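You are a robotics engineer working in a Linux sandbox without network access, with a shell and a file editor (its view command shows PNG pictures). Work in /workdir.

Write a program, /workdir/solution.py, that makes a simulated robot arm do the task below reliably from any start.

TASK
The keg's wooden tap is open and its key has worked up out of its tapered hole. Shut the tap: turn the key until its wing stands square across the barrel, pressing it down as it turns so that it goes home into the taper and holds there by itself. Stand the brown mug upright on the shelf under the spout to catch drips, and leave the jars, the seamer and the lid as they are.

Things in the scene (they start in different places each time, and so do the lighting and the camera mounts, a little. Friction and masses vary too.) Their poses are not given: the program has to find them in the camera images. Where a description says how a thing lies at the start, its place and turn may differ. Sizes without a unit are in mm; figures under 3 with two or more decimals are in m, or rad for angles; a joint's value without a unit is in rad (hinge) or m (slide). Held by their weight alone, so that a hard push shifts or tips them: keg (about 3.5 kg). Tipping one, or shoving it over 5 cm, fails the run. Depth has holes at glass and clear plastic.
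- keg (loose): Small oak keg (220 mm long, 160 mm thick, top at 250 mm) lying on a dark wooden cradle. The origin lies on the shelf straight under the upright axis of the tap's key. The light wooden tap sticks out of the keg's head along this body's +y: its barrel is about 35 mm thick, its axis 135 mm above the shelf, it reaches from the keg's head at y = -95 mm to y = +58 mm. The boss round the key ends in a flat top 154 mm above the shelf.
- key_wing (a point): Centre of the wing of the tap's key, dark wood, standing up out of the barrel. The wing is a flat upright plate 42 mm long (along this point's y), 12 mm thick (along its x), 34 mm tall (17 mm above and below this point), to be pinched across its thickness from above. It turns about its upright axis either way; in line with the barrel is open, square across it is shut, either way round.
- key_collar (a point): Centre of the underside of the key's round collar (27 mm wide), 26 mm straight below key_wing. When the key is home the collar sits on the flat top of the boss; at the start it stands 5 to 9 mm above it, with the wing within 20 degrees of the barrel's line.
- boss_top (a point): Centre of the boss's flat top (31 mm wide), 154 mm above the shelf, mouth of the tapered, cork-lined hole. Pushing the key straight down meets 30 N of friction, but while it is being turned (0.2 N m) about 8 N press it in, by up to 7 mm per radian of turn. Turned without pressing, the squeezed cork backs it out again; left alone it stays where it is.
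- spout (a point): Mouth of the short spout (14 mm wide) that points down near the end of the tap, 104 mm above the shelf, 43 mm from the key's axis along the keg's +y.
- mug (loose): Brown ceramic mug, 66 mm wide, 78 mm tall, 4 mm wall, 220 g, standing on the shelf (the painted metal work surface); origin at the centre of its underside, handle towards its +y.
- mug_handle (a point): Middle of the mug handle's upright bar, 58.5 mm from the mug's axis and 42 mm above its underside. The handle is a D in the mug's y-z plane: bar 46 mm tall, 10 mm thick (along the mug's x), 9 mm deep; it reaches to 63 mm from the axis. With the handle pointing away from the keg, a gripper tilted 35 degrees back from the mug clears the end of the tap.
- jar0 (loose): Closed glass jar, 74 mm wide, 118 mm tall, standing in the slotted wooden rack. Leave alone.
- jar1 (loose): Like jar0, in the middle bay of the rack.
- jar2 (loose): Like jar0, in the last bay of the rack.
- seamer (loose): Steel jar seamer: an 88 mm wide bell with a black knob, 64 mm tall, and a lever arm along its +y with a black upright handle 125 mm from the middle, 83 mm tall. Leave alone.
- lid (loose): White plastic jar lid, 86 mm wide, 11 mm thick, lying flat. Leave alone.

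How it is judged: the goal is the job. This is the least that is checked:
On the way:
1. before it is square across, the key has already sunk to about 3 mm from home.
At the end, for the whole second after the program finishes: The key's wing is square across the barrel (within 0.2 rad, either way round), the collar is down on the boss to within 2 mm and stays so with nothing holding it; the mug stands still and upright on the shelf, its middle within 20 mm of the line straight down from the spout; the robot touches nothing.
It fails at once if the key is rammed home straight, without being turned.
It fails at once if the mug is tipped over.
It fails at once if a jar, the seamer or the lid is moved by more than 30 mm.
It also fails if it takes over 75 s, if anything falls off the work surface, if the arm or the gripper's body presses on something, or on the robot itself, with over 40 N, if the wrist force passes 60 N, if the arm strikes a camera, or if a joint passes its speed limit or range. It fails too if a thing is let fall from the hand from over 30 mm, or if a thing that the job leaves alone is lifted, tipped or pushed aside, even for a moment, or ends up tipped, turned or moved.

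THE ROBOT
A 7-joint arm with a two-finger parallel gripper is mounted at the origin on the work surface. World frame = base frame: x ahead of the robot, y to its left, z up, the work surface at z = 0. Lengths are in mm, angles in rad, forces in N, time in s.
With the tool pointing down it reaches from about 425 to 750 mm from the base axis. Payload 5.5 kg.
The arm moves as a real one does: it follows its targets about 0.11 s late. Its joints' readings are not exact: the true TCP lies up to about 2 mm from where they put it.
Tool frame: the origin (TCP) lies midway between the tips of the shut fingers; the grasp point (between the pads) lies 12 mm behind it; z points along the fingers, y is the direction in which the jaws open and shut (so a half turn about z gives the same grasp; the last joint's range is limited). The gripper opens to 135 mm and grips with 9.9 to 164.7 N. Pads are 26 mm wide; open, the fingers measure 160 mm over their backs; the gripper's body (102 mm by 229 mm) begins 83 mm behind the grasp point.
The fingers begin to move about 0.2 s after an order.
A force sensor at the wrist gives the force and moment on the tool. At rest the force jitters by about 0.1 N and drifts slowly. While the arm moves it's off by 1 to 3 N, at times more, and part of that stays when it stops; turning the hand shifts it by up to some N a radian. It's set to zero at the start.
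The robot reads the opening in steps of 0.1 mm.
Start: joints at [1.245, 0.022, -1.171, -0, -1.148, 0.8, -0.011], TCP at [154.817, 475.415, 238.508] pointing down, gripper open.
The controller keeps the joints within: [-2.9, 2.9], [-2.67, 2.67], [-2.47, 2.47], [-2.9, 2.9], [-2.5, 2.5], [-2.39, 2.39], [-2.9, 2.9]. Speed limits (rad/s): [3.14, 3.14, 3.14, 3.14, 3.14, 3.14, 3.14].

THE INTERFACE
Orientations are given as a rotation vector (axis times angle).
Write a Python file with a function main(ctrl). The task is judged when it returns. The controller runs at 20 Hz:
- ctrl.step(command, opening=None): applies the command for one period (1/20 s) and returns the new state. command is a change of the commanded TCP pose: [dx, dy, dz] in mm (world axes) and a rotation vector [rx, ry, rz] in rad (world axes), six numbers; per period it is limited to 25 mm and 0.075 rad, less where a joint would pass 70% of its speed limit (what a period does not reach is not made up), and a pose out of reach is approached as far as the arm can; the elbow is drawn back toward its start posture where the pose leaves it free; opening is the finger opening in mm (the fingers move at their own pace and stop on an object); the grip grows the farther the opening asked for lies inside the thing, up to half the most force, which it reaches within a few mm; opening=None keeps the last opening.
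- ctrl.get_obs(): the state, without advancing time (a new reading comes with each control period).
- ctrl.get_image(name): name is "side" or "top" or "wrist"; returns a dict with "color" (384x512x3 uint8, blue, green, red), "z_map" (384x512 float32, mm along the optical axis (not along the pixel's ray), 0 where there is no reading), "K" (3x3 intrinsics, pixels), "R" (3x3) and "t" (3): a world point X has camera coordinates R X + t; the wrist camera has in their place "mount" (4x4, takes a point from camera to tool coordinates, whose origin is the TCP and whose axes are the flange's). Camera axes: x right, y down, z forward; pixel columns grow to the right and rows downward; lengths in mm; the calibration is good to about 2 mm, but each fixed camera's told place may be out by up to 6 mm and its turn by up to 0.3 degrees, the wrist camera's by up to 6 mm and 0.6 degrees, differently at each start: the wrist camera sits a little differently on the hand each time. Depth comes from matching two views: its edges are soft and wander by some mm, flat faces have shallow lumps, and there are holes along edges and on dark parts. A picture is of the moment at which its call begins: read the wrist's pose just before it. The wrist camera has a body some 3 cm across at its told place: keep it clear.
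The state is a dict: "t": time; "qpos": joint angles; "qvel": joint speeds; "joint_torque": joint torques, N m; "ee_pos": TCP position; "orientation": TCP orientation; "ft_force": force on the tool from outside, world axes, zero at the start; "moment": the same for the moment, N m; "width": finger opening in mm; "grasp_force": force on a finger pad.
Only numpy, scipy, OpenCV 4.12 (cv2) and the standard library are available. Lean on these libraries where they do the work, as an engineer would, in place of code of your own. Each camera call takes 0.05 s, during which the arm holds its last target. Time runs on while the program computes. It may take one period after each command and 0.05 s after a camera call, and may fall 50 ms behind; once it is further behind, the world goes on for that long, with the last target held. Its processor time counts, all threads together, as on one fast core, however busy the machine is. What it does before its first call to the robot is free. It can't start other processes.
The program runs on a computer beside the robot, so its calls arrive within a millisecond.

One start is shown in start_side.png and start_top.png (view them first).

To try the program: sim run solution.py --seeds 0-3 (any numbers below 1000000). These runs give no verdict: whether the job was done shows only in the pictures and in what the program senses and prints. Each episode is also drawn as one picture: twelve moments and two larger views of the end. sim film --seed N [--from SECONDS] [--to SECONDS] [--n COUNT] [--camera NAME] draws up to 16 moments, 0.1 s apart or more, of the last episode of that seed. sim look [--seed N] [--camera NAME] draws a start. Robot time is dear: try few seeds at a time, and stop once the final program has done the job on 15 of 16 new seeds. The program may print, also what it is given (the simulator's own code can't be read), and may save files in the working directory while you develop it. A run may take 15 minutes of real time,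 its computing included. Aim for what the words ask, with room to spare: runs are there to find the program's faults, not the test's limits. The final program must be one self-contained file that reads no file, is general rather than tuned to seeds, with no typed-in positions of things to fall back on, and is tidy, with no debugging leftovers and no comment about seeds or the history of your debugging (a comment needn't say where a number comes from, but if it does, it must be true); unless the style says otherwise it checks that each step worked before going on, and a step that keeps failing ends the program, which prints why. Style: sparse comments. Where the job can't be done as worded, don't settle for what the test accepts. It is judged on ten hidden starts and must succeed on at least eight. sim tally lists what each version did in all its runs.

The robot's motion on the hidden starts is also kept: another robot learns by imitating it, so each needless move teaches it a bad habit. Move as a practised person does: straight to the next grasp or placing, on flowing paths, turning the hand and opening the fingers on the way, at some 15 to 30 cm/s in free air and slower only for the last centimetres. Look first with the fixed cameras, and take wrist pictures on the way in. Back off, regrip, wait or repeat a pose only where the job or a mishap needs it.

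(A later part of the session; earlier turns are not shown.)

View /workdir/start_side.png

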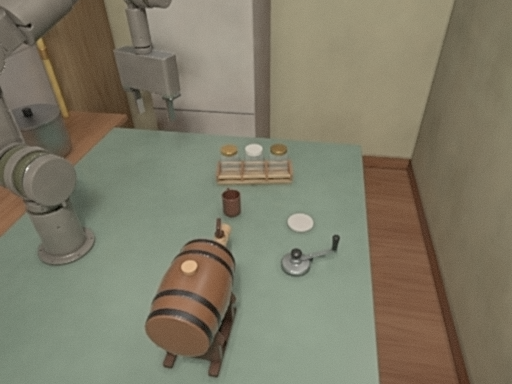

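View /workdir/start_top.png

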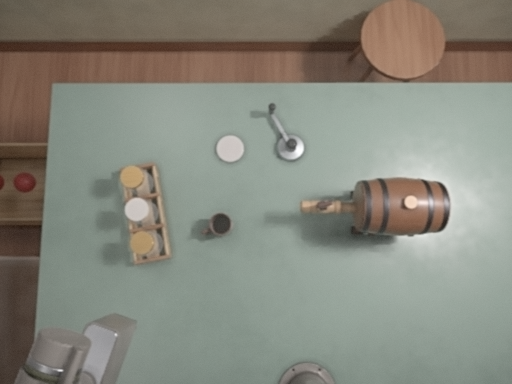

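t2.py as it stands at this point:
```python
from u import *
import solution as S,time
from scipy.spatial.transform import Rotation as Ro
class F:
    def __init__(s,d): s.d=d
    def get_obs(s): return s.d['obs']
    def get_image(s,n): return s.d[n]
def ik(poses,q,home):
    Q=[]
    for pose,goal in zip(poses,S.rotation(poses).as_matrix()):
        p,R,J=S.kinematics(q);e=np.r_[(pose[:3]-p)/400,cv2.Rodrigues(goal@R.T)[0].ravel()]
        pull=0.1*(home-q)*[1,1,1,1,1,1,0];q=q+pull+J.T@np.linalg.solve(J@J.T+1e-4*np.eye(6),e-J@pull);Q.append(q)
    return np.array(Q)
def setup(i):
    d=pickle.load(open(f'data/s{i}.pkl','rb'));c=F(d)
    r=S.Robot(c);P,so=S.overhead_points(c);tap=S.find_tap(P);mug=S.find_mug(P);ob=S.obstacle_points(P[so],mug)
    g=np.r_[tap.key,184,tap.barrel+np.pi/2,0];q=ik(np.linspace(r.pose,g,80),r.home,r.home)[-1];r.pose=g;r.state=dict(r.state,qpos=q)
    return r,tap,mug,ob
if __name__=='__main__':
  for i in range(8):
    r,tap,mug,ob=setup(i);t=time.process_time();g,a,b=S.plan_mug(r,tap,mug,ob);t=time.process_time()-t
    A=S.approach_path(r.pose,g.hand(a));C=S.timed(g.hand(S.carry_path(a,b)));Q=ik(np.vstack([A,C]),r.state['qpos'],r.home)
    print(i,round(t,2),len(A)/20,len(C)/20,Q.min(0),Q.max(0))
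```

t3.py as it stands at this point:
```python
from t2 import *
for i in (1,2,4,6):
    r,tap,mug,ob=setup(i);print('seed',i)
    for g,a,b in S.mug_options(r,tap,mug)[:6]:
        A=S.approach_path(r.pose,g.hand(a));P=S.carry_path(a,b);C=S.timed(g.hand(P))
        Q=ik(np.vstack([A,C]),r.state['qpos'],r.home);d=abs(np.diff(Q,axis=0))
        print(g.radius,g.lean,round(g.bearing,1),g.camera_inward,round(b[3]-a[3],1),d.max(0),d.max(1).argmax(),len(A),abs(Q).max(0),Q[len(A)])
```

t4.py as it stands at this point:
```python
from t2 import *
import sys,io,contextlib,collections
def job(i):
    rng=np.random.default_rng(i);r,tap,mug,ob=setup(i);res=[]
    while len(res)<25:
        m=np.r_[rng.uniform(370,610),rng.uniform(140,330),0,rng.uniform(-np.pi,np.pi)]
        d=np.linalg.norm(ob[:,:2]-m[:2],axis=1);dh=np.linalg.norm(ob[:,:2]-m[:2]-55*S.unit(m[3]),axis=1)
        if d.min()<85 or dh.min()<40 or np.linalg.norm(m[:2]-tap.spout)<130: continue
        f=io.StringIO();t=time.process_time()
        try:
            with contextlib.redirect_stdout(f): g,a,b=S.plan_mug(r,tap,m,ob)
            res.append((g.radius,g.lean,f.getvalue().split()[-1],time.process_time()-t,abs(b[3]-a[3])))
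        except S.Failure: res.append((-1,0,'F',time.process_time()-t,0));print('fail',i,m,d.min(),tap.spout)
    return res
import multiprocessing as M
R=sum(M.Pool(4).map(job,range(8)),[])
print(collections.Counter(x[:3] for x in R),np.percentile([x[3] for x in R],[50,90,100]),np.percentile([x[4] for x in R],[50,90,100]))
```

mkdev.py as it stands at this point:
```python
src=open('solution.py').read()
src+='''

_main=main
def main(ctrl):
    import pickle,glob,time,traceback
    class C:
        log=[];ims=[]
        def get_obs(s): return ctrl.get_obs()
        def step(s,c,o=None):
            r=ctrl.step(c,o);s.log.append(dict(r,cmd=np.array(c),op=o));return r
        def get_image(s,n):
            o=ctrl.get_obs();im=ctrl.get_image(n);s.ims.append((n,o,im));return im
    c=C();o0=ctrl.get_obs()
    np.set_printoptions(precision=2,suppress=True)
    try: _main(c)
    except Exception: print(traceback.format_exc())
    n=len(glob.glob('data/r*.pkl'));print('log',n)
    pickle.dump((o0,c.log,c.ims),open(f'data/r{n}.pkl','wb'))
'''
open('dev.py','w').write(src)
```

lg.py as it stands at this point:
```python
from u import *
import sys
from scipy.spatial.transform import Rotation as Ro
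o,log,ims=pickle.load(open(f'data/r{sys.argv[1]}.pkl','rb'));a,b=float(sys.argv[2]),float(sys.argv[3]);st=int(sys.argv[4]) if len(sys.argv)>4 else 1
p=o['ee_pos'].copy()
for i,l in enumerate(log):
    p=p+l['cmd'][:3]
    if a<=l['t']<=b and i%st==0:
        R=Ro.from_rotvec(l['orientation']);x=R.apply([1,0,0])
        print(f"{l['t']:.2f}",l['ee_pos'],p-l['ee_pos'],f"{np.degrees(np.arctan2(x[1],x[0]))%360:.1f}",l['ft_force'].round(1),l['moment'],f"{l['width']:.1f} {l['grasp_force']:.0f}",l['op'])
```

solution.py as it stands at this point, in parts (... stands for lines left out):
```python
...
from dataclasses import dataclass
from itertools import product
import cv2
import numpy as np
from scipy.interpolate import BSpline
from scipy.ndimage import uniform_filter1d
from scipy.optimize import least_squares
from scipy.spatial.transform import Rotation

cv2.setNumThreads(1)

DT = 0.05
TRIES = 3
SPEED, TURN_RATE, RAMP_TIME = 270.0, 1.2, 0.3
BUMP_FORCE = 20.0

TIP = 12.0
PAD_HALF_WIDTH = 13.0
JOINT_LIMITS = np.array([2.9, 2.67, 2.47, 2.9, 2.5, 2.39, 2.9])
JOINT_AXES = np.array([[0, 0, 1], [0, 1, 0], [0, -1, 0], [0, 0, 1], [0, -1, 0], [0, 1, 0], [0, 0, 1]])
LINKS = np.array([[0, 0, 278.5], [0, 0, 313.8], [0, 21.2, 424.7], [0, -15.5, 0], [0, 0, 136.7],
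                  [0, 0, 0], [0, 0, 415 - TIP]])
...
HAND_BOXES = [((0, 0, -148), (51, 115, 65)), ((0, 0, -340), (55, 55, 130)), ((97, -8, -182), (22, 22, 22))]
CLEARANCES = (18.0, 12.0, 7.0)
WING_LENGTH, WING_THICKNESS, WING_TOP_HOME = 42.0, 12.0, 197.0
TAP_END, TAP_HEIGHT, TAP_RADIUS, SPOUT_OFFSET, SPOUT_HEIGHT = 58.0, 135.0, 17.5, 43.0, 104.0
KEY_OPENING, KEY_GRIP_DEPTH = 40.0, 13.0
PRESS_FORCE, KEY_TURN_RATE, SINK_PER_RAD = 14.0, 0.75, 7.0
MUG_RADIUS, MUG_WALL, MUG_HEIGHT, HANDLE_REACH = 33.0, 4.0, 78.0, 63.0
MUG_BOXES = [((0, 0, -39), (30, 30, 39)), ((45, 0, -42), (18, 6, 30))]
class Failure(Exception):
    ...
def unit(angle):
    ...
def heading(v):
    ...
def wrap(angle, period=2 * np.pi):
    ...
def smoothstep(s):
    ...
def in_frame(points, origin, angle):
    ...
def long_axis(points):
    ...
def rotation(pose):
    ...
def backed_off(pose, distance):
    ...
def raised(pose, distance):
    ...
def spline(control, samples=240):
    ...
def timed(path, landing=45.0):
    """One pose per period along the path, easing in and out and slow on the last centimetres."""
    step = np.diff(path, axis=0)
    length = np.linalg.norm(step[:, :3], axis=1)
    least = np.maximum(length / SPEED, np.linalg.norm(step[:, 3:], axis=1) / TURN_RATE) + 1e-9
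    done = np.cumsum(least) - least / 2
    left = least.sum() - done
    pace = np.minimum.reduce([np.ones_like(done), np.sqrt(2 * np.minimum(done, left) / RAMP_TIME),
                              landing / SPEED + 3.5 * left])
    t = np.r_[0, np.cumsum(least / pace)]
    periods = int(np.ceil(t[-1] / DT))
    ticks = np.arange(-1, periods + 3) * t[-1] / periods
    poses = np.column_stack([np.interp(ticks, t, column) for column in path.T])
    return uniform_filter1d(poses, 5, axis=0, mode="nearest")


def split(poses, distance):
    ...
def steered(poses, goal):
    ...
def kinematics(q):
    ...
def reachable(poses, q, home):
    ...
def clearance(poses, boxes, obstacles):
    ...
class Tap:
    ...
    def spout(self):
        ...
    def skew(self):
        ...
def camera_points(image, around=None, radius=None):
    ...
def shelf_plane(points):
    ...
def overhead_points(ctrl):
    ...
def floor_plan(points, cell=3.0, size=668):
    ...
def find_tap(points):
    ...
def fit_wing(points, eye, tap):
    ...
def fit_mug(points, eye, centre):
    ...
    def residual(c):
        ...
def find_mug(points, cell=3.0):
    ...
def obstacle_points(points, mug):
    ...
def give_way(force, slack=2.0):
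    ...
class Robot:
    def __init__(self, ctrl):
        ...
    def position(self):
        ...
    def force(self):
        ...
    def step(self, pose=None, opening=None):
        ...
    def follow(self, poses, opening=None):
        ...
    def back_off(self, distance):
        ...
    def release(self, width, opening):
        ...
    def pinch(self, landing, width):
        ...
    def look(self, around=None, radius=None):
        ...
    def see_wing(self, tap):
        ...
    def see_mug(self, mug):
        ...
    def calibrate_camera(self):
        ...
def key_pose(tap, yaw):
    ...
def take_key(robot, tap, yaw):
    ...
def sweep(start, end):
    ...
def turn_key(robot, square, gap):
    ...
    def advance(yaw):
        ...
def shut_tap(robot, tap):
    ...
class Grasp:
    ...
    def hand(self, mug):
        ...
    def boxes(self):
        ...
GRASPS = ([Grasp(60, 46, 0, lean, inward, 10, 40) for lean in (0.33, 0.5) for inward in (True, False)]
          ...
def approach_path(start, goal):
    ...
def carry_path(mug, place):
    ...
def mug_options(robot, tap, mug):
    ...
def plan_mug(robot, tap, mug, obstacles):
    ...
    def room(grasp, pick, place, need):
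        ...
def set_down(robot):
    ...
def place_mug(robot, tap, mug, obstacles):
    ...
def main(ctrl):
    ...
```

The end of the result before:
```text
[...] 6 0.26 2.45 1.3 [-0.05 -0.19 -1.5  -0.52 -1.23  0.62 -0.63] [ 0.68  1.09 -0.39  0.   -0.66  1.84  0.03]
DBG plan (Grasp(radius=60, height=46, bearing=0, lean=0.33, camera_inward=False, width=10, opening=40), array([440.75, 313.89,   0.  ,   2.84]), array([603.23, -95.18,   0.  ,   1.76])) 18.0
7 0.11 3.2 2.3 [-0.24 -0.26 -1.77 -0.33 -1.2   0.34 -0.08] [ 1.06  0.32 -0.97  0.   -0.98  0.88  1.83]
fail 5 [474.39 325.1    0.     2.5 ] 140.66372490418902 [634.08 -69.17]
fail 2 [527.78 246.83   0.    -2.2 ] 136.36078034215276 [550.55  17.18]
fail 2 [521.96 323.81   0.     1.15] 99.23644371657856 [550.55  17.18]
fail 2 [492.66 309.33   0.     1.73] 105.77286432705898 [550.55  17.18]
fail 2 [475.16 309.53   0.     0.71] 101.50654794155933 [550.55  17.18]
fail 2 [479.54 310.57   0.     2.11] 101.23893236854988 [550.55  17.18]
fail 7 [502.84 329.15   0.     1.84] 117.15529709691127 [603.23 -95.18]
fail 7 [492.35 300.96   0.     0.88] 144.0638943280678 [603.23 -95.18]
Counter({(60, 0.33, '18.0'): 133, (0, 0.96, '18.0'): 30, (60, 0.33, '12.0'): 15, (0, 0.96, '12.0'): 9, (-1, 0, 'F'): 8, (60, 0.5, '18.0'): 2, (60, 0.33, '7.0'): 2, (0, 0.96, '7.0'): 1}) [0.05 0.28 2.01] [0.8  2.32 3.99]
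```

```bash
cd /workdir; cat > t3.py <<'E'
from t2 import *
for i,m in ((5,[474.39,325.1,0,2.5]),(2,[527.78,246.83,0,-2.2]),(2,[521.96,323.81,0,1.15]),(2,[492.66,309.33,0,1.73]),(7,[502.84,329.15,0,1.84]),(7,[492.35,300.96,0,.88])):
    r,tap,mug,ob=setup(i);print('seed',i,m);seen=set()
    for g,a,b in S.mug_options(r,tap,np.array(m)):
        if id(g) in seen: continue
        seen.add(id(g))
        A=S.approach_path(r.pose,g.hand(a));P=S.carry_path(a,b);C=S.timed(g.hand(P));O=A[np.linalg.norm(A[:,:3]-r.pose[:3],axis=1)>75]
        print(g.radius,g.lean,round(g.bearing,1),g.camera_inward,round(b[3]-a[3],1),np.array([S.clearance(x,g.boxes,ob) for x in (O,C[:1],C,C[-1:])]),round(S.clearance(np.c_[P,0*P[:,0]],S.MUG_BOXES,ob)),S.reachable(A,r.state['qpos'],r.home),S.reachable(np.vstack([A,C]),r.state['qpos'],r.home))
E
python3 t3.py
```

```text
seed 5 [474.39, 325.1, 0, 2.5]
60 0.33 0 False -0.4 [ 0.    0.    0.   31.08] 25 True True
60 0.5 0 False -0.4 [ 0.    0.    0.   40.57] 25 True True
0 0.96 3.8 True 0.7 [26.33 30.9   0.    0.  ] 21 False False
0 0.96 3.5 True 1.0 [27.   75.37  0.    0.  ] 30 False False
60 0.33 0 True -0.4 [ 0.    0.    0.   31.08] 25 True True
60 0.5 0 True -0.4 [ 0.    0.    0.   40.57] 25 True True
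0 0.96 3.1 True 1.4 [28.23 85.45  0.    0.  ] 22 True False
0 0.96 2.8 True 1.7 [35.3  88.08  0.    0.  ] 18 True False
0 0.96 2.4 True 2.1 [37.62 78.82  0.    0.  ] 19 True False
seed 2 [527.78, 246.83, 0, -2.2]
0 0.96 2.8 True 0.0 [25.27 26.37 19.09 24.02] 46 False False
0 0.96 3.1 True 0.0 [0.   0.   0.   7.31] 46 False False
0 0.96 3.5 True 0.0 [ 0.    0.    0.   21.15] 46 False False
0 0.96 2.4 True 0.4 [23.98 50.22 19.56 24.02] 46 False False
0 0.96 3.8 True 0.0 [ 0.    0.    0.   30.68] 46 True True
60 0.33 0 False -2.1 [27.57 36.04 29.47 29.47] 45 True False
60 0.5 0 False -2.1 [28.1  29.85 29.85 45.85] 45 True False
60 0.33 0 True 2.8 [31.88 36.03  0.   31.37] 44 True True
60 0.5 0 True 2.8 [29.83 29.81  0.   28.55] 44 True True
seed 2 [521.96, 323.81, 0, 1.15]
60 0.33 0 True 0.2 [ 0.    0.    0.   32.44] 45 True True
60 0.33 0 False 0.2 [ 0.    0.    0.   32.44] 45 True True
60 0.5 0 True 0.2 [ 0.    0.    0.   48.45] 45 False False
60 0.5 0 False 0.2 [ 0.    0.    0.   48.45] 45 False False
0 0.96 3.8 True 1.9 [16.37 16.45 16.45 24.02] 45 True False
0 0.96 3.5 True 2.3 [ 5.67  5.95  5.95 24.02] 45 True False
0 0.96 3.1 True 2.6 [26.76 51.31  3.49 24.02] 45 True False
0 0.96 2.4 True -1.6 [25.5  28.25 28.25 29.67] 45 False False
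0 0.96 2.8 True 3.0 [31.25 43.48  0.   24.02] 45 False False
seed 2 [492.66, 309.33, 0, 1.73]
60 0.33 0 False -0.1 [ 0.    0.    0.   30.48] 43 True True
60 0.5 0 False -0.1 [ 0.    0.    0.   46.87] 43 True True
60 0.33 0 True -0.1 [ 0.    0.    0.   30.48] 43 True True
60 0.5 0 True -0.1 [ 0.    0.    0.   46.87] 43 True True
0 0.96 3.8 True 1.3 [24.84 58.65 20.84 24.02] 43 True False
0 0.96 3.5 True 1.7 [26.74 38.48 21.26 24.02] 43 True False
0 0.96 3.1 True 2.0 [ 1.02  1.29  1.29 24.02] 43 True False
0 0.96 2.8 True 2.4 [27.98 40.57  0.65 24.02] 43 True False
0 0.96 2.4 True 2.7 [32.95 52.31  0.   24.02] 43 False False
seed 7 [502.84, 329.15, 0, 1.84]
60 0.33 0 False -0.1 [ 0.    0.    0.   28.73] 45 True True
60 0.5 0 False -0.1 [ 0.    0.    0.   44.75] 45 True True
60 0.33 0 True -0.1 [ 0.    0.    0.   28.73] 45 True True
60 0.5 0 True -0.1 [ 0.    0.    0.   44.75] 45 True True
0 0.96 3.8 True 1.3 [28.47 60.79 26.67 26.76] 45 True False
0 0.96 3.5 True 1.7 [26.44 71.51 26.67 26.76] 44 True False
0 0.96 3.1 True 2.0 [31.99 83.52 26.67 26.76] 44 True False
0 0.96 2.8 True 2.4 [34.35 96.11 26.67 26.76] 46 True False
0 0.96 2.4 True 2.7 [36.05 77.36 26.67 26.76] 46 False False
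seed 7 [492.35, 300.96, 0, 0.88]
60 0.33 0 True 0.2 [ 0.85  0.97  0.97 27.03] 45 True True
60 0.5 0 True 0.2 [ 0.   0.   0.  42.8] 45 True True
60 0.33 0 False 0.2 [ 0.85  0.97  0.97 27.03] 45 False False
60 0.5 0 False 0.2 [ 0.   0.   0.  42.8] 45 False False
0 0.96 3.8 True 2.3 [35.13 78.58 26.64 26.76] 45 True False
0 0.96 2.4 True -1.2 [28.19 50.97 31.18 31.19] 46 False False
0 0.96 3.5 True 2.6 [ 35.97 108.45  26.64  26.76] 44 True False
0 0.96 2.8 True -1.6 [28.8  81.65 31.18 31.19] 45 False False
0 0.96 3.1 True 3.0 [36.18 93.25 26.64 26.76] 44 False False
```

```bash
cd /workdir; python3 - <<'E'
s=open('solution.py').read()
s=s.replace('''    length = np.linalg.norm(step[:, :3], axis=1)
    least = np.maximum(length / SPEED, np.linalg.norm(step[:, 3:], axis=1) / TURN_RATE) + 1e-9
''','''    wrist_step = np.diff(path[:, :3] - rotation(path).apply(LINKS[-1]), axis=0)
    least = 1e-9 + np.max([np.linalg.norm(step[:, :3], axis=1) / SPEED,
                           np.linalg.norm(step[:, 3:], axis=1) / TURN_RATE,
                           np.linalg.norm(wrist_step, axis=1) / WRIST_SPEED], axis=0)
''')
s=s.replace("SPEED, TURN_RATE, RAMP_TIME = 270.0, 1.2, 0.3","SPEED, WRIST_SPEED, TURN_RATE, RAMP_TIME = 270.0, 360.0, 1.2, 0.3")
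open('solution.py','w').write(s)
E
OMP_NUM_THREADS=1 python3 t4.py; python3 mkdev.py; sim run dev.py --seeds 1-2
```

```text
fail 5 [474.39 325.1    0.     2.5 ] 140.66372490418902 [634.08 -69.17]
fail 2 [527.78 246.83   0.    -2.2 ] 136.36078034215276 [550.55  17.18]
fail 2 [521.96 323.81   0.     1.15] 99.23644371657856 [550.55  17.18]
fail 2 [492.66 309.33   0.     1.73] 105.77286432705898 [550.55  17.18]
fail 2 [475.16 309.53   0.     0.71] 101.50654794155933 [550.55  17.18]
fail 2 [479.54 310.57   0.     2.11] 101.23893236854988 [550.55  17.18]
fail 7 [502.84 329.15   0.     1.84] 117.15529709691127 [603.23 -95.18]
fail 7 [492.35 300.96   0.     0.88] 144.0638943280678 [603.23 -95.18]
Counter({(60, 0.33, '18.0'): 132, (0, 0.96, '18.0'): 30, (60, 0.33, '12.0'): 15, (0, 0.96, '12.0'): 9, (-1, 0, 'F'): 8, (60, 0.5, '18.0'): 3, (60, 0.33, '7.0'): 2, (0, 0.96, '7.0'): 1}) [0.05 0.31 2.07] [0.79 2.32 3.99]
seed 1: ran (15.35 s)
  peaks (forces smoothed over 0.04 s; joint_speed as a share of its limit): {'wrist_N': 28.28, 'joint_speed': 0.35}
  printed:
    DBG top [606.33 -22.03] [105.8  -8.4] wrist [612.27 -32.75] -7.0 204.7 [612.7 -32.4 192. ]
    DBG end [613.  -32.3 184.6]
    DBG after [612.72 -31.86] 0.55 0.011
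    DBG plan (Grasp(radius=60, height=46, bearing=0, lean=0.33, camera_inward=True, width=10, opening=40), array([585.2 , 230.59,   0.  ,  -0.15]), array([601.02,   9.51,   0.  ,   1.5 ])) 18.0
    DBG mug [585.2  230.59   0.    -0.15] [582.18 229.21   0.    -0.11]
    DBG miss 1.0 [601.21   8.48   0.     1.5 ] [601.02   9.51   0.     1.5 ]
    The tap is shut and the mug stands under the spout.
    log 1
seed 2: ran (14.65 s)
  peaks (forces smoothed over 0.04 s; joint_speed as a share of its limit): {'wrist_N': 17.51, 'joint_speed': 0.34}
  printed:
    DBG top [537.63 -24.35] [75.95 -0.36] wrist [532.15 -26.8 ] 6.1 203.9 [532.5 -27.1 191.6]
    DBG end [532.6 -27.1 184.3]
    DBG after [532.97 -26.93] -0.38 0.007
    DBG plan (Grasp(radius=0, height=50, bearing=3.141592653589793, lean=0.96, camera_inward=True, width=66.0, opening=100), array([546.75, 164.64,   0.  ,  -1.92]), array([543.41,  14.78,   0.  ,  -1.82])) 12.0
    DBG mug [546.75 164.64   0.    -1.92] [540.85 167.95   0.    -1.86]
    DBG miss 2.7 [541.41  12.99   0.    -1.31] [543.41  14.78   0.    -1.82]
    The tap is shut and the mug stands under the spout.
    log 2
seed 1 drawn, picture: /workdir/pics/film_12_1.png
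seed 2 drawn, picture: /workdir/pics/film_12_2.png
2 run
```

View /workdir/pics/film_12_1.png

View /workdir/pics/film_12_2.png

```bash
cd /workdir; python3 lg.py 1 2.7 16 2 | cut -c1-125; echo; python3 lg.py 2 9.5 16 2| cut -c1-125
```

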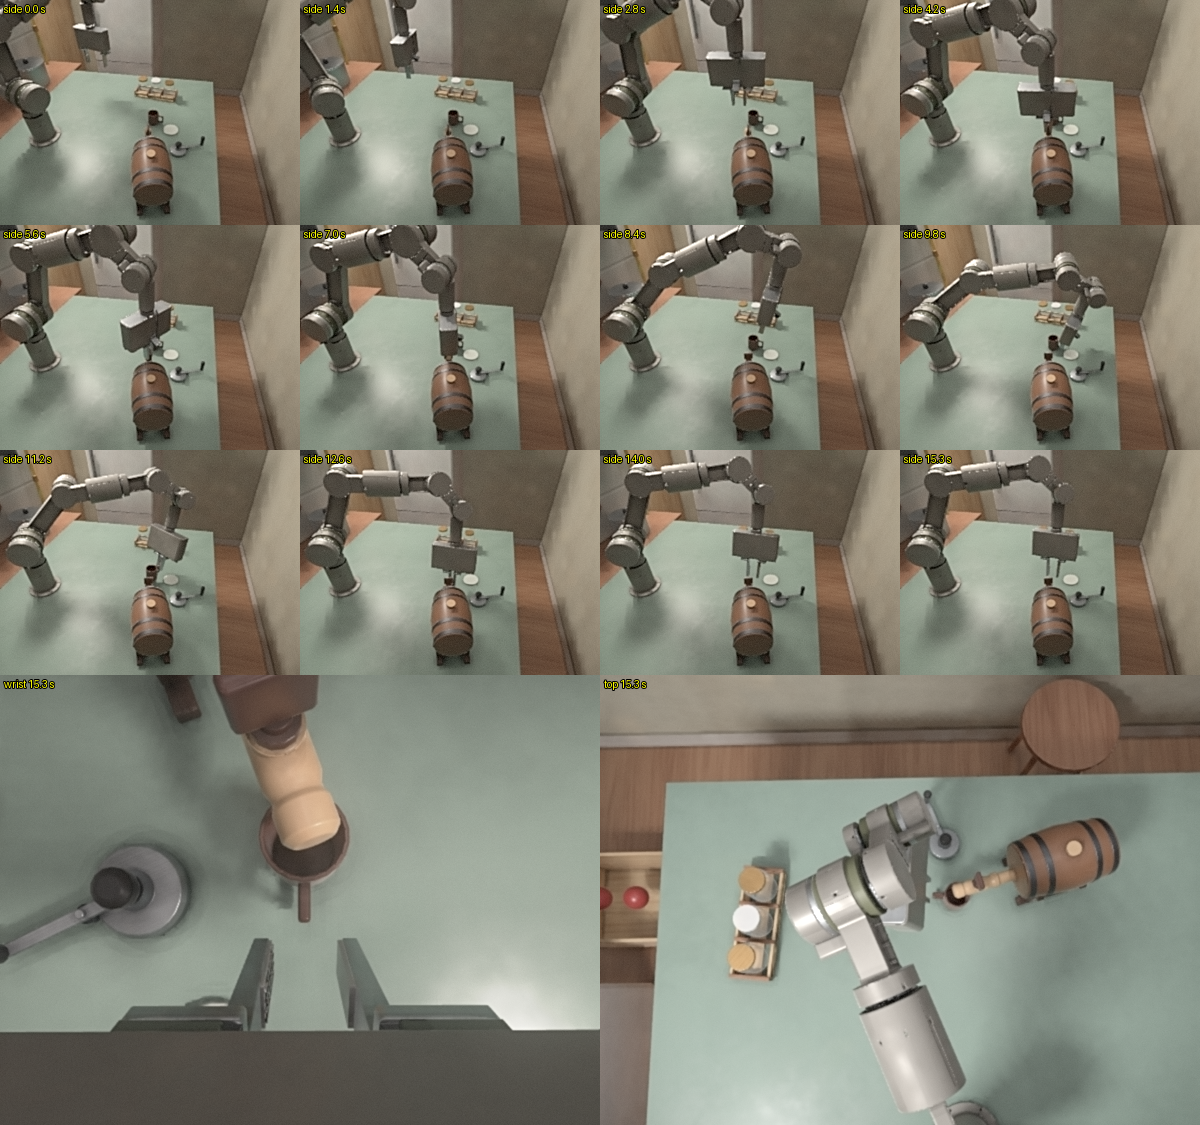

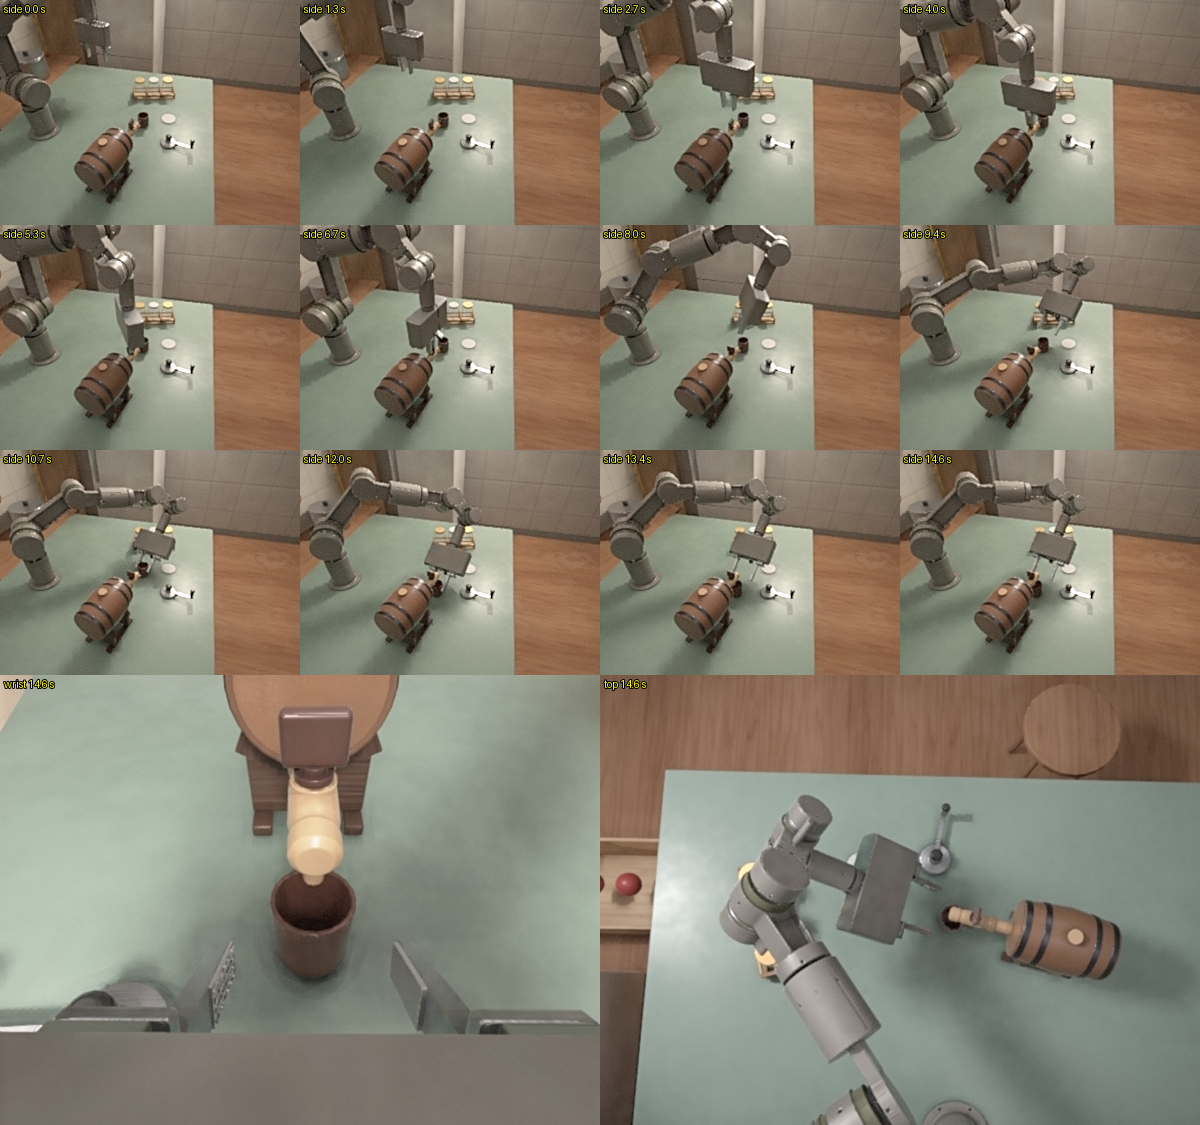

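```text
2.75 [548.82  42.8  277.73] [ 18.56 -21.95  -2.9 ] 99.2 [-8.9  7.3  1.3] [0.08 0.06 0.16] 40.0 0 40.0
2.85 [566.9   23.07 276.25] [ 18.04 -21.55  -6.31] 97.6 [-8.4  7.5  0.7] [0.06 0.04 0.16] 40.0 0 40.0
2.95 [584.25   4.18 270.88] [ 14.41 -17.77 -13.63] 97.3 [-9.4  6.6  1.7] [-0.01 -0.02  0.17] 40.0 0 40.0
3.10 [597.65 -12.8  256.46] [  8.71  -9.96 -18.74] 97.3 [-9.   8.  -0.6] [0.11 0.03 0.18] 40.0 0 None
3.20 [604.48 -20.56 242.33] [  5.    -7.14 -24.66] 97.7 [-7.   7.3  0. ] [ 0.03 -0.07  0.17] 40.0 0 None
3.30 [608.76 -25.95 222.94] [  2.77  -5.46 -20.08] 98.1 [-9.   7.6 -1.2] [0.05 0.03 0.16] 40.0 0 None
3.40 [610.9  -29.58 207.41] [  1.37  -3.17 -15.09] 98.6 [-8.6  6.8 -0.2] [0.04 0.02 0.16] 40.0 0 None
3.50 [612.13 -31.16 195.42] [  0.14  -1.59 -10.5 ] 98.8 [-8.7  7.8 -1.2] [0.05 0.04 0.15] 40.0 0 None
3.60 [612.17 -31.44 186.75] [ 0.11 -1.32 -5.79] 98.8 [-8.7  7.6 -1.5] [0.07 0.05 0.16] 40.0 0 None
3.70 [612.17 -31.5  181.94] [ 0.1  -1.25 -2.27] 98.8 [-9.   7.6 -1.2] [0.08 0.03 0.16] 40.0 0 0.0
3.80 [612.25 -31.56 180.23] [ 0.02 -1.19 -0.56] 98.8 [-8.8  8.1 -0.7] [0.08 0.04 0.18] 40.0 0 0.0
3.90 [612.35 -31.71 179.96] [-0.07 -1.04 -0.29] 98.8 [-9.3  8.5 -0.4] [0.11 0.03 0.17] 27.5 0 0.0
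4.00 [612.62 -32.39 179.99] [-0.34 -0.36 -0.32] 98.8 [-9.2 10.2  0.3] [ 0.63 -0.03  0.33] 11.4 82 0.0
4.10 [612.66 -32.4  179.97] [-0.39 -0.36 -0.55] 98.8 [-9.6 10.4  0.9] [0.71 0.14 0.31] 11.2 82 None
4.20 [612.63 -32.4  179.89] [-0.35 -0.35 -0.96] 98.8 [-8.5 10.2  6.1] [ 0.71 -0.12  0.3 ] 11.2 82 None
4.30 [612.71 -32.4  179.77] [-0.44 -0.35 -1.1 ] 98.8 [-10.9  10.7  13.2] [0.78 0.47 0.31] 11.2 82 None
4.40 [612.68 -32.4  179.73] [-0.41 -0.35 -1.25] 99.1 [-10.4  10.6  15. ] [0.8  0.34 0.24] 11.2 82 None
4.50 [612.72 -32.4  179.63] [-0.44 -0.35 -1.5 ] 100.4 [-10.7  10.4  16.7] [0.82 0.55 0.02] 11.1 82 None
4.60 [612.75 -32.4  179.25] [-0.48 -0.35 -1.53] 103.4 [-11.1  10.1  17.8] [0.89 0.67 0.03] 11.1 82 None
4.70 [612.77 -32.4  178.78] [-0.5  -0.35 -1.47] 107.3 [-11.4   9.5  16.9] [0.94 0.67 0.03] 11.1 82 None
4.80 [612.79 -32.4  178.28] [-0.52 -0.35 -1.38] 111.4 [-11.2  10.   17.7] [0.96 0.65 0.01] 11.1 82 None
4.90 [612.8  -32.4  177.76] [-0.53 -0.35 -1.28] 115.7 [-11.8   9.6  17.4] [1.   0.63 0.  ] 11.1 82 None
5.00 [612.82 -32.4  177.25] [-0.55 -0.35 -1.19] 119.9 [-12.    8.7  17.3] [1.04 0.59 0.  ] 11.1 82 None
5.10 [612.84 -32.4  176.74] [-0.57 -0.36 -1.1 ] 124.1 [-11.3   9.6  16.9] [ 1.09  0.59 -0.01] 11.1 82 None
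5.20 [612.86 -32.39 176.22] [-0.59 -0.36 -1.01] 128.3 [-11.4   9.   17.1] [ 1.16  0.55 -0.04] 11.1 82 None
5.30 [612.87 -32.38 175.71] [-0.6  -0.37 -0.95] 132.5 [-11.5   8.3  17. ] [ 1.22  0.54 -0.02] 11.1 82 None
5.40 [612.89 -32.38 175.2 ] [-0.62 -0.37 -0.87] 136.8 [-11.2   7.9  16.8] [ 1.29  0.53 -0.03] 11.1 82 None
5.50 [612.91 -32.39 174.69] [-0.63 -0.36 -0.8 ] 141.0 [-11.    7.9  16.7] [ 1.36  0.49 -0.04] 11.1 82 None
5.60 [612.91 -32.38 174.17] [-0.64 -0.37 -0.72] 145.2 [-11.2   8.8  16.3] [ 1.44  0.47 -0.04] 11.1 82 None
5.70 [612.93 -32.38 173.66] [-0.66 -0.37 -0.68] 149.4 [-10.7   7.9  16.2] [ 1.53  0.44 -0.05] 11.1 82 None
5.80 [612.94 -32.37 173.14] [-0.67 -0.38 -0.62] 153.6 [-10.    7.9  16.4] [ 1.62  0.43 -0.05] 11.1 82 None
5.90 [612.95 -32.36 172.64] [-0.67 -0.39 -0.32] 157.9 [-10.8   8.8  18.1] [ 1.76  0.48 -0.09] 11.1 82 None
6.00 [612.97 -32.35 172.58] [-0.7  -0.4  -0.13] 162.0 [-10.9   7.9  18.9] [ 1.91  0.49 -0.2 ] 11.1 82 None
6.10 [612.96 -32.34 172.57] [-0.69 -0.41  0.03] 166.3 [-9.8  9.  18.5] [ 2.03  0.44 -0.22] 11.1 82 None
6.20 [612.97 -32.34 172.58] [-0.7  -0.41  0.15] 170.5 [-9.8  9.4 18.8] [ 2.13  0.43 -0.23] 11.1 82 None
6.30 [612.97 -32.33 172.57] [-0.7  -0.42  0.32] 174.7 [-8.9  9.  18.2] [ 2.23  0.42 -0.22] 11.1 82 None
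6.40 [612.97 -32.32 172.57] [-0.69 -0.43  0.45] 178.9 [-8.7  9.5 19.2] [ 2.34  0.42 -0.24] 11.1 82 None
6.50 [612.98 -32.32 172.58] [-0.7  -0.43  0.59] 183.2 [-7.7  8.7 18.5] [ 2.45  0.4  -0.25] 11.1 82 None
6.60 [612.97 -32.31 172.58] [-0.7  -0.44  0.73] 187.4 [-7.6  9.5 18.5] [ 2.56  0.41 -0.25] 11.1 82 None
6.70 [612.97 -32.3  172.58] [-0.7  -0.45  0.87] 191.3 [-8.3  8.7 19.3] [ 2.66  0.43 -0.24] 11.1 82 None
6.80 [612.97 -32.3  172.58] [-0.7  -0.45  1.04] 194.1 [-7.3 10.  18.4] [ 2.73  0.45 -0.25] 11.1 82 None
6.90 [612.97 -32.3  172.57] [-0.69 -0.45  1.12] 195.4 [-7.1  9.9 18.7] [ 2.74  0.46 -0.26] 11.1 82 40.0
7.00 [612.96 -32.29 172.57] [-0.69 -0.46  1.12] 195.7 [-6.8 10.  19.1] [ 2.75  0.46 -0.25] 11.1 82 40.0
7.10 [612.84 -32.7  172.36] [-0.56 -0.05  1.32] 195.8 [-4.9 -0.8 -0.4] [-0.01 -0.02  0.02] 15.5 0 40.0
7.20 [612.77 -33.31 172.33] [-0.5   0.56  1.36] 195.8 [-5.9 -0.7 -0.8] [0.01 0.06 0.01] 32.9 0 40.0
7.35 [612.79 -33.58 172.38] [-0.51  0.85  2.95] 195.7 [-5.6 -0.9  0.4] [0.   0.03 0.01] 39.7 0 None
7.45 [612.94 -33.58 172.57] [-0.59  1.19  9.38] 195.7 [-6.5 -0.5 -2. ] [0.02 0.16 0.01] 40.0 0 None
7.55 [614.31 -33.67 180.95] [-1.54  3.47 15.41] 195.7 [-5.7 -1.3 -2.3] [0.02 0.04 0.01] 40.0 0 None
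7.65 [614.77 -32.41 198.95] [-0.38 10.39 16.52] 195.4 [-6.1 -3.1  0. ] [-0.16  0.07  0.02] 40.0 0 None
7.75 [614.69 -23.01 217.5 ] [ 3.08 18.23 12.66] 194.5 [-7.2 -3.1  1.8] [-0.1   0.17  0.01] 40.0 0 None
7.85 [618.28  -6.33 231.93] [ 4.18 25.49  3.23] 192.8 [-6.9 -0.9  1.8] [-0.09  0.04  0.02] 40.0 0 40
7.95 [623.22  16.6  237.41] [ 4.28 28.28 -4.19] 190.6 [-4.7 -0.4  2.4] [ 0.03 -0.04  0.03] 40.0 0 40
8.05 [628.3   40.68 235.97] [ 4.2  29.81 -7.04] 188.1 [-6.9  1.1 -0.1] [ 0.1  -0.11  0.02] 40.0 0 40
8.15 [633.69  63.38 231.85] [ 3.78 32.56 -8.33] 185.5 [-5.4 -1.4  0.9] [-0.01 -0.17  0.03] 40.0 0 40
8.25 [639.01  88.88 226.48] [ 3.34 32.34 -9.24] 183.0 [-7.1  0.3  0.6] [ 0.05 -0.23  0.02] 40.0 0 40
8.35 [644.23 114.46 220.13] [  2.8   31.72 -10.51] 180.6 [-7.   0.3  0.9] [ 0.05 -0.31  0.04] 40.0 0 40
8.45 [649.25 139.5  212.39] [  1.96  30.86 -12.67] 178.2 [-5.1  0.5  0.8] [ 0.04 -0.37  0.04] 40.0 0 40
8.55 [653.72 163.75 202.25] [  0.73  28.79 -16.12] 175.9 [-6.2  1.2  1.6] [ 0.04 -0.42  0.02] 40.0 0 40
8.65 [656.98 185.84 188.15] [ -1.2   23.69 -20.86] 173.8 [-5.9  1.2  1.6] [ 0.06 -0.49  0.01] 40.0 0 40
8.75 [658.48 202.8  169.52] [ -3.89  15.5  -25.82] 172.4 [ 0.4  3.3 -0.7] [ 0.26 -1.21 -0.09] 40.0 0 40
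8.90 [656.01 213.41 136.36] [ -4.5    7.33 -18.59] 171.4 [-5.8  0.6 -2.2] [ 0.02 -0.69  0.01] 40.0 0 None
9.00 [653.2  215.54 117.23] [ -5.63   5.93 -24.03] 171.3 [-5.8 -0.3  1.3] [-0.08 -0.54  0.03] 40.0 0 None
9.10 [649.24 218.77  94.33] [ -5.31   3.44 -21.46] 172.0 [-6.3  0.1  0.2] [-0.01 -0.56  0.02] 40.0 0 None
9.20 [645.33 220.02  74.18] [ -4.11   2.74 -16.15] 172.8 [-5.5  0.8  0.6] [-0.05 -0.55  0.03] 40.0 0 None
9.30 [642.62 220.37  59.13] [ -2.96   2.66 -11.6 ] 173.4 [-5.6  1.1  0.2] [-0.04 -0.56  0.03] 40.0 0 None
9.40 [641.01 220.86  48.36] [-2.32  2.31 -8.24] 173.6 [-6.2  0.5 -0.3] [-0.05 -0.57  0.03] 40.0 0 None
9.50 [639.79 221.66  40.95] [-1.63  1.59 -4.9 ] 173.7 [-5.8  0.2  0.1] [-0.04 -0.55  0.03] 40.0 0 None
9.60 [638.88 222.49  36.94] [-0.9   0.79 -2.29] 173.8 [-5.9  0.8  0.8] [-0.04 -0.55  0.04] 40.0 0 0
9.70 [638.44 223.11  35.57] [-0.47  0.17 -0.92] 173.9 [-5.6  0.5  1.1] [-0.03 -0.54  0.03] 40.0 0 0
9.80 [637.98 223.38  35.24] [-0.   -0.1  -0.59] 173.9 [-6.1  0.3  1.6] [-0.03 -0.54  0.04] 27.5 0 0
9.90 [637.45 223.43  35.  ] [ 0.53 -0.15 -0.35] 173.9 [-5.4  1.1  2.7] [ 0.15 -0.6  -0.03] 9.5 83 0
10.00 [637.2  223.4   34.84] [ 0.78 -0.12  0.14] 173.9 [-3.5  0.5  7.7] [ 0.11 -0.48 -0.02] 9.3 82 None
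10.10 [636.48 223.24  35.01] [ 1.55 -0.05  3.39] 173.9 [-6.6  0.8 -0.1] [ 0.13 -0.57 -0.02] 9.3 82 None
10.20 [639.19 223.91  38.9 ] [-0.85 -1.26  7.42] 174.4 [-5.8  0.3 -3. ] [-0.11 -0.89  0.03] 9.3 82 None
10.30 [641.42 223.82  49.39] [-2.57 -2.53  5.63] 176.5 [-4.1 -0.5 -1.1] [-0.04 -0.85  0.01] 9.3 82 None
10.40 [639.89 222.01  58.19] [-0.76 -2.91  1.95] 180.8 [-5.3 -0.3 -1.1] [ 0.01 -0.76  0.02] 9.3 82 None
10.50 [640.17 219.94  63.21] [-1.38 -3.59 -1.04] 186.8 [-3.7  0.1 -1.2] [ 0.11 -0.85  0.01] 9.3 82 None
10.60 [639.76 217.31  65.29] [-2.06 -4.03 -2.2 ] 193.4 [-3.2 -0.2 -1.7] [ 0.19 -0.76  0.01] 9.3 82 None
10.70 [639.61 214.69  65.57] [-3.75 -4.81 -2.02] 200.2 [-1.9  0.2 -1.2] [ 0.39 -1.03 -0.01] 9.3 82 None
10.80 [636.01 210.83  65.01] [-2.68 -4.76 -1.29] 207.0 [-3.3  0.6 -2. ] [ 0.41 -0.77 -0.01] 9.3 82 None
10.90 [633.63 207.17  64.77] [-3.48 -5.36 -1.07] 213.8 [-1.9  0.4 -1.1] [ 0.51 -0.76 -0.01] 9.3 82 None
11.00 [630.53 202.98  64.78] [-4.16 -6.12 -1.27] 220.6 [-1.3 -0.5 -1.5] [ 0.6  -0.69 -0.02] 9.3 82 None
11.10 [626.83 198.09  64.67] [-4.72 -7.22 -1.52] 227.4 [-1.3  0.6 -1.4] [ 0.67 -0.61 -0.01] 9.3 82 None
11.20 [622.64 192.12  64.38] [-5.19 -8.71 -1.82] 234.2 [-0.8  1.1 -1.1] [ 0.75 -0.52 -0.02] 9.3 82 None
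11.30 [618.07 184.69  63.86] [ -5.56 -10.75  -2.27] 241.0 [-0.2  2.3 -1.4] [ 0.81 -0.44 -0.01] 9.3 82 None
11.40 [613.25 175.16  62.94] [ -5.73 -14.18  -3.11] 247.8 [ 0.9  2.  -2.4] [ 0.89 -0.33 -0.02] 9.3 82 None
11.50 [608.57 161.95  61.22] [ -4.79 -19.69  -4.9 ] 254.5 [ 0.1  3.  -1.6] [ 0.98 -0.19 -0.03] 9.3 82 None
11.60 [604.68 145.99  58.13] [ -2.39 -25.18  -6.41] 260.2 [-1.   3.8 -1.7] [ 0.98 -0.08 -0.03] 9.3 82 None
11.70 [603.14 126.4   53.96] [ -0.48 -24.29  -6.12] 263.8 [-0.   2.5 -2.6] [ 0.85 -0.03 -0.01] 9.3 82 None
11.80 [603.28 107.92  50.27] [  0.06 -19.3   -4.43] 265.3 [ 1.2  2.2 -1.8] [ 0.77 -0.07 -0.  ] 9.3 82 None
11.90 [603.99  93.72  47.81] [  0.04 -14.67  -3.06] 265.8 [ 1.2  2.7 -0.8] [ 0.79 -0.08  0.01] 9.3 82 None
12.00 [604.56  82.64  46.06] [  0.02 -10.19  -2.59] 265.9 [ 2.   1.6 -2. ] [ 0.81 -0.06  0.  ] 9.3 82 None
12.10 [604.98  74.72  44.37] [-0.04 -6.42 -2.95] 265.8 [ 1.9  2.7 -2.1] [ 0.8  -0.07  0.01] 9.3 82 None
12.20 [605.24  69.73  42.15] [-0.13 -3.5  -3.15] 265.8 [ 1.4  2.8 -1.4] [ 0.81 -0.08  0.01] 9.3 82 None
12.30 [605.4   67.2   40.05] [-0.23 -1.64 -2.75] 265.8 [ 1.4  2.7 -1.1] [ 0.84 -0.06  0.01] 9.3 82 None
12.40 [605.76  66.37  39.13] [-0.58 -0.9  -2.48] 265.7 [ 1.3  2.4 -1.3] [ 0.86 -0.07  0.01] 9.3 82 None
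12.50 [605.91  66.18  38.87] [-0.73 -0.71 -3.22] 265.7 [ 1.2  2.9 -1. ] [ 0.85 -0.06 -0.  ] 9.3 82 None
12.60 [606.06  66.15  38.61] [-0.88 -0.68 -3.96] 265.7 [ 1.1  3.  -0.8] [ 0.86 -0.05 -0.  ] 9.3 82 None
12.70 [606.28  66.15  38.24] [-1.1  -0.68 -4.59] 265.7 [1.8 3.2 0.5] [ 0.82 -0.17  0.05] 9.3 82 None
12.80 [605.83  65.92  36.27] [-0.65 -0.45 -3.62] 265.8 [ 1.1  2.9 -1.2] [ 0.86 -0.07  0.  ] 9.3 82 None
12.90 [605.56  65.75  34.49] [-0.38 -0.28 -2.85] 265.8 [ 1.9  7.6 14.8] [ 0.22  0.08 -0.02] 9.3 82 None
13.00 [605.63  65.73  33.99] [-0.44 -0.26 -2.34] 265.8 [ 1.6  9.8 26.3] [-0.29  0.18 -0.05] 9.3 82 40
13.10 [605.56  65.22  33.83] [-0.38  0.25 -2.18] 265.8 [ 1.8 10.7 29. ] [-0.41  0.11 -0.02] 9.3 82 40
13.20 [604.19  64.47  32.11] [ 0.99  1.   -0.47] 265.9 [0.8 2.8 1.2] [ 0.56 -0.02 -0.01] 21.8 0 40
13.30 [603.39  64.12  30.99] [1.8  1.48 1.03] 265.9 [1.5 3.4 1.1] [ 0.58 -0.05  0.01] 37.0 0 None
13.40 [603.31  64.05  31.28] [1.97 2.73 4.18] 265.8 [1.1 2.5 0.4] [ 0.55 -0.01 -0.01] 39.6 0 None
13.50 [606.13  65.    35.37] [-0.6   5.13  9.94] 265.6 [0.5 2.9 0.2] [ 0.56  0.02 -0.01] 40.0 0 None
13.60 [608.63  68.34  44.98] [-2.67  7.61 17.36] 265.5 [ 1.7  1.8 -0.4] [ 0.55 -0.09  0.03] 40.0 0 None
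13.70 [607.59  73.9   60.77] [-1.15  8.45 20.29] 265.4 [ 0.9  2.4 -0.7] [ 0.57 -0.01 -0.01] 40.0 0 None
13.80 [608.28  80.54  78.21] [-1.49  6.53 16.66] 265.4 [1.9 2.2 1.2] [ 0.56 -0.05  0.01] 40.0 0 None
13.90 [608.54  85.64  91.93] [-1.59  3.55  9.17] 265.5 [1.5 3.3 1.9] [ 0.57 -0.05 -0.01] 40.0 0 None
14.00 [607.97  88.36  99.  ] [-0.99  1.34  3.6 ] 265.6 [1.5 2.9 1.8] [ 0.56 -0.05  0.  ] 40.0 0 None

9.50 [554.18 180.57 110.78] [ -7.03  -6.37 -22.04] 250.2 [ 0.8 -0.4 -0.9] [ 1.38 -0.53  0.03] 100.0 0 None
9.60 [549.32 173.74  89.19] [ -6.32  -4.87 -17.29] 251.5 [ 0.7 -0.8 -1.7] [ 1.43 -0.47 -0.02] 100.0 0 None
9.70 [545.18 168.48  72.45] [ -4.79  -3.57 -12.51] 252.6 [ 0.6 -0.2 -0.7] [ 1.45 -0.45 -0.04] 100.0 0 None
9.80 [542.58 164.54  60.48] [-3.37 -2.84 -8.98] 253.1 [-0.1  0.1 -0.9] [ 1.44 -0.42 -0.04] 100.0 0 None
9.90 [541.06 161.43  51.9 ] [-2.62 -1.81 -5.9 ] 253.2 [ 0.3  0.1 -1. ] [ 1.43 -0.45 -0.01] 100.0 0 None
10.00 [539.82 159.32  46.67] [-1.72 -0.64 -3.15] 253.3 [-0.1  0.6 -0.3] [ 1.45 -0.43 -0.04] 100.0 0 54.0
10.10 [539.17 158.58  44.92] [-1.12 -0.06 -1.8 ] 253.3 [ 0.5  0.6 -0.7] [ 1.42 -0.44 -0.02] 100.0 0 54.0
10.20 [537.89 158.01  44.53] [ 0.15  0.52 -1.41] 253.4 [ 0.3  0.4 -0.1] [ 1.4  -0.43 -0.01] 95.6 0 54.0
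10.30 [537.45 158.21  45.3 ] [ 0.59  0.32 -2.19] 253.3 [ 0.5  0.3 -0.7] [ 1.4  -0.42 -0.03] 78.1 0 54.0
10.40 [537.84 158.96  45.72] [ 0.2  -0.44 -2.6 ] 253.1 [0.1 0.6 3.2] [ 0.69 -0.19  0.1 ] 64.0 82 54.0
10.50 [537.49 159.08  45.7 ] [ 0.55 -0.56 -2.24] 253.1 [ 2.4 -0.3  8.5] [-0.39 -0.3   0.46] 64.0 82 None
10.60 [537.36 159.23  45.72] [ 0.68 -0.95  1.12] 253.1 [ 0.1 -0.4  0.6] [ 1.06 -0.46  0.03] 64.0 82 None
10.70 [537.1  159.36  46.59] [ 1.01 -4.01  9.29] 253.6 [ 1.7  2.1 -2.1] [ 1.88 -0.61  0.03] 64.0 82 None
10.80 [536.12 156.93  51.72] [  2.24 -13.57  14.24] 254.2 [ 0.3  1.9 -3.4] [ 2.12 -0.59 -0.05] 64.0 82 None
10.90 [537.48 147.22  62.65] [  1.36 -25.65   8.61] 254.5 [ 0.7  2.7 -0.3] [ 1.92 -0.52 -0.07] 64.0 82 None
11.00 [538.4  127.03  68.16] [  0.98 -31.87   2.46] 255.0 [ 0.3  1.7 -1.7] [ 1.85 -0.49 -0.04] 64.0 82 None
11.10 [539.29 101.57  68.13] [  0.6  -31.56  -1.19] 255.6 [-1.   0.7 -1.8] [ 1.82 -0.48 -0.01] 64.0 82 None
11.20 [540.    76.69  64.77] [  0.28 -27.67  -3.07] 256.0 [ 0.4  0.4 -1.6] [ 1.8  -0.47  0.01] 64.0 82 None
11.30 [540.47  55.78  59.83] [  0.08 -22.22  -2.73] 256.2 [-0.  -0.2 -2.4] [ 1.83 -0.48  0.01] 64.0 82 None
11.40 [540.74  40.09  55.35] [ -0.01 -17.63  -0.81] 256.3 [ 0.3 -0.3 -2.5] [ 1.86 -0.49  0.  ] 64.0 82 None
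11.50 [540.93  28.09  52.93] [ -0.06 -13.54   0.16] 256.3 [ 0.1  0.2 -3.3] [ 1.89 -0.48 -0.  ] 64.0 82 None
11.60 [541.18  18.39  52.26] [-0.23 -9.06 -0.92] 256.2 [ 0.2  0.3 -2.6] [ 1.84 -0.47  0.  ] 64.0 82 None
11.70 [541.31  11.82  51.1 ] [-0.31 -5.31 -2.26] 256.1 [ 0.4  0.1 -2.4] [ 1.85 -0.47  0.  ] 64.0 82 None
11.80 [541.33   8.16  49.1 ] [-0.31 -2.7  -2.6 ] 256.0 [ 0.3  0.5 -2.3] [ 1.89 -0.48 -0.01] 64.0 82 None
11.90 [541.66   6.8   48.1 ] [-0.64 -1.55 -2.78] 256.0 [ 0.6  0.7 -2.2] [ 1.9  -0.5   0.01] 64.0 82 None
12.00 [541.41   6.1   47.76] [-0.39 -0.86 -3.15] 256.0 [ 0.8  0.8 -2.1] [ 1.9  -0.48 -0.01] 64.0 82 None
12.10 [540.61   5.27  47.01] [ 0.41 -0.03 -3.39] 256.0 [ 0.7  0.9 -2.4] [ 1.86 -0.5  -0.01] 64.0 82 None
12.20 [539.76   4.3   45.74] [ 1.27  0.95 -3.12] 256.1 [0.3 1.9 3.9] [ 0.95 -0.34 -0.05] 64.0 82 None
12.30 [539.75   3.87  45.71] [ 1.27  1.37 -3.09] 256.0 [ 0.1  3.7 10.9] [-0.1  -0.07 -0.17] 64.0 82 100
12.40 [539.76   3.66  45.7 ] [ 1.26  1.59 -3.08] 255.9 [ 0.   3.6 11.4] [-0.14 -0.01 -0.2 ] 64.0 82 100
12.50 [540.69   3.66  44.22] [ 0.33  1.58 -1.6 ] 255.9 [ 0.7  0.5 -0.8] [ 1.45 -0.38 -0.  ] 76.4 0 100
12.60 [540.84   3.59  43.9 ] [ 0.26  1.97 -1.05] 255.9 [ 0.2  0.5 -0.5] [ 1.42 -0.36 -0.01] 94.5 0 None
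12.70 [541.25   3.86  44.18] [0.57 4.59 0.75] 255.7 [ 0.1 -0.   0. ] [ 1.43 -0.34 -0.03] 99.3 0 None
12.80 [543.86   7.23  45.35] [0.03 9.49 5.54] 255.4 [-0.4 -0.1 -0.3] [ 1.35 -0.3  -0.05] 99.9 0 None
12.90 [548.06  16.79  50.16] [-0.59 14.24 11.06] 255.5 [-0.   0.3 -1.2] [ 1.42 -0.36  0.01] 100.0 0 None
13.00 [550.2   30.58  60.41] [ 1.21 16.17 12.16] 255.6 [ 0.4  0.2 -0.6] [ 1.4  -0.37  0.  ] 100.0 0 None
13.10 [551.86  45.59  71.31] [ 2.45 12.77  9.63] 255.7 [0.8 1.6 0.6] [ 1.39 -0.33 -0.03] 100.0 0 None
13.20 [554.73  57.1   79.2 ] [0.89 6.48 5.52] 255.7 [0.7 1.7 0.1] [ 1.43 -0.36 -0.01] 100.0 0 None
13.30 [556.02  62.62  83.6 ] [-0.09  2.23  2.03] 255.8 [0.3 2.  0.6] [ 1.41 -0.35 -0.02] 100.0 0 None
```

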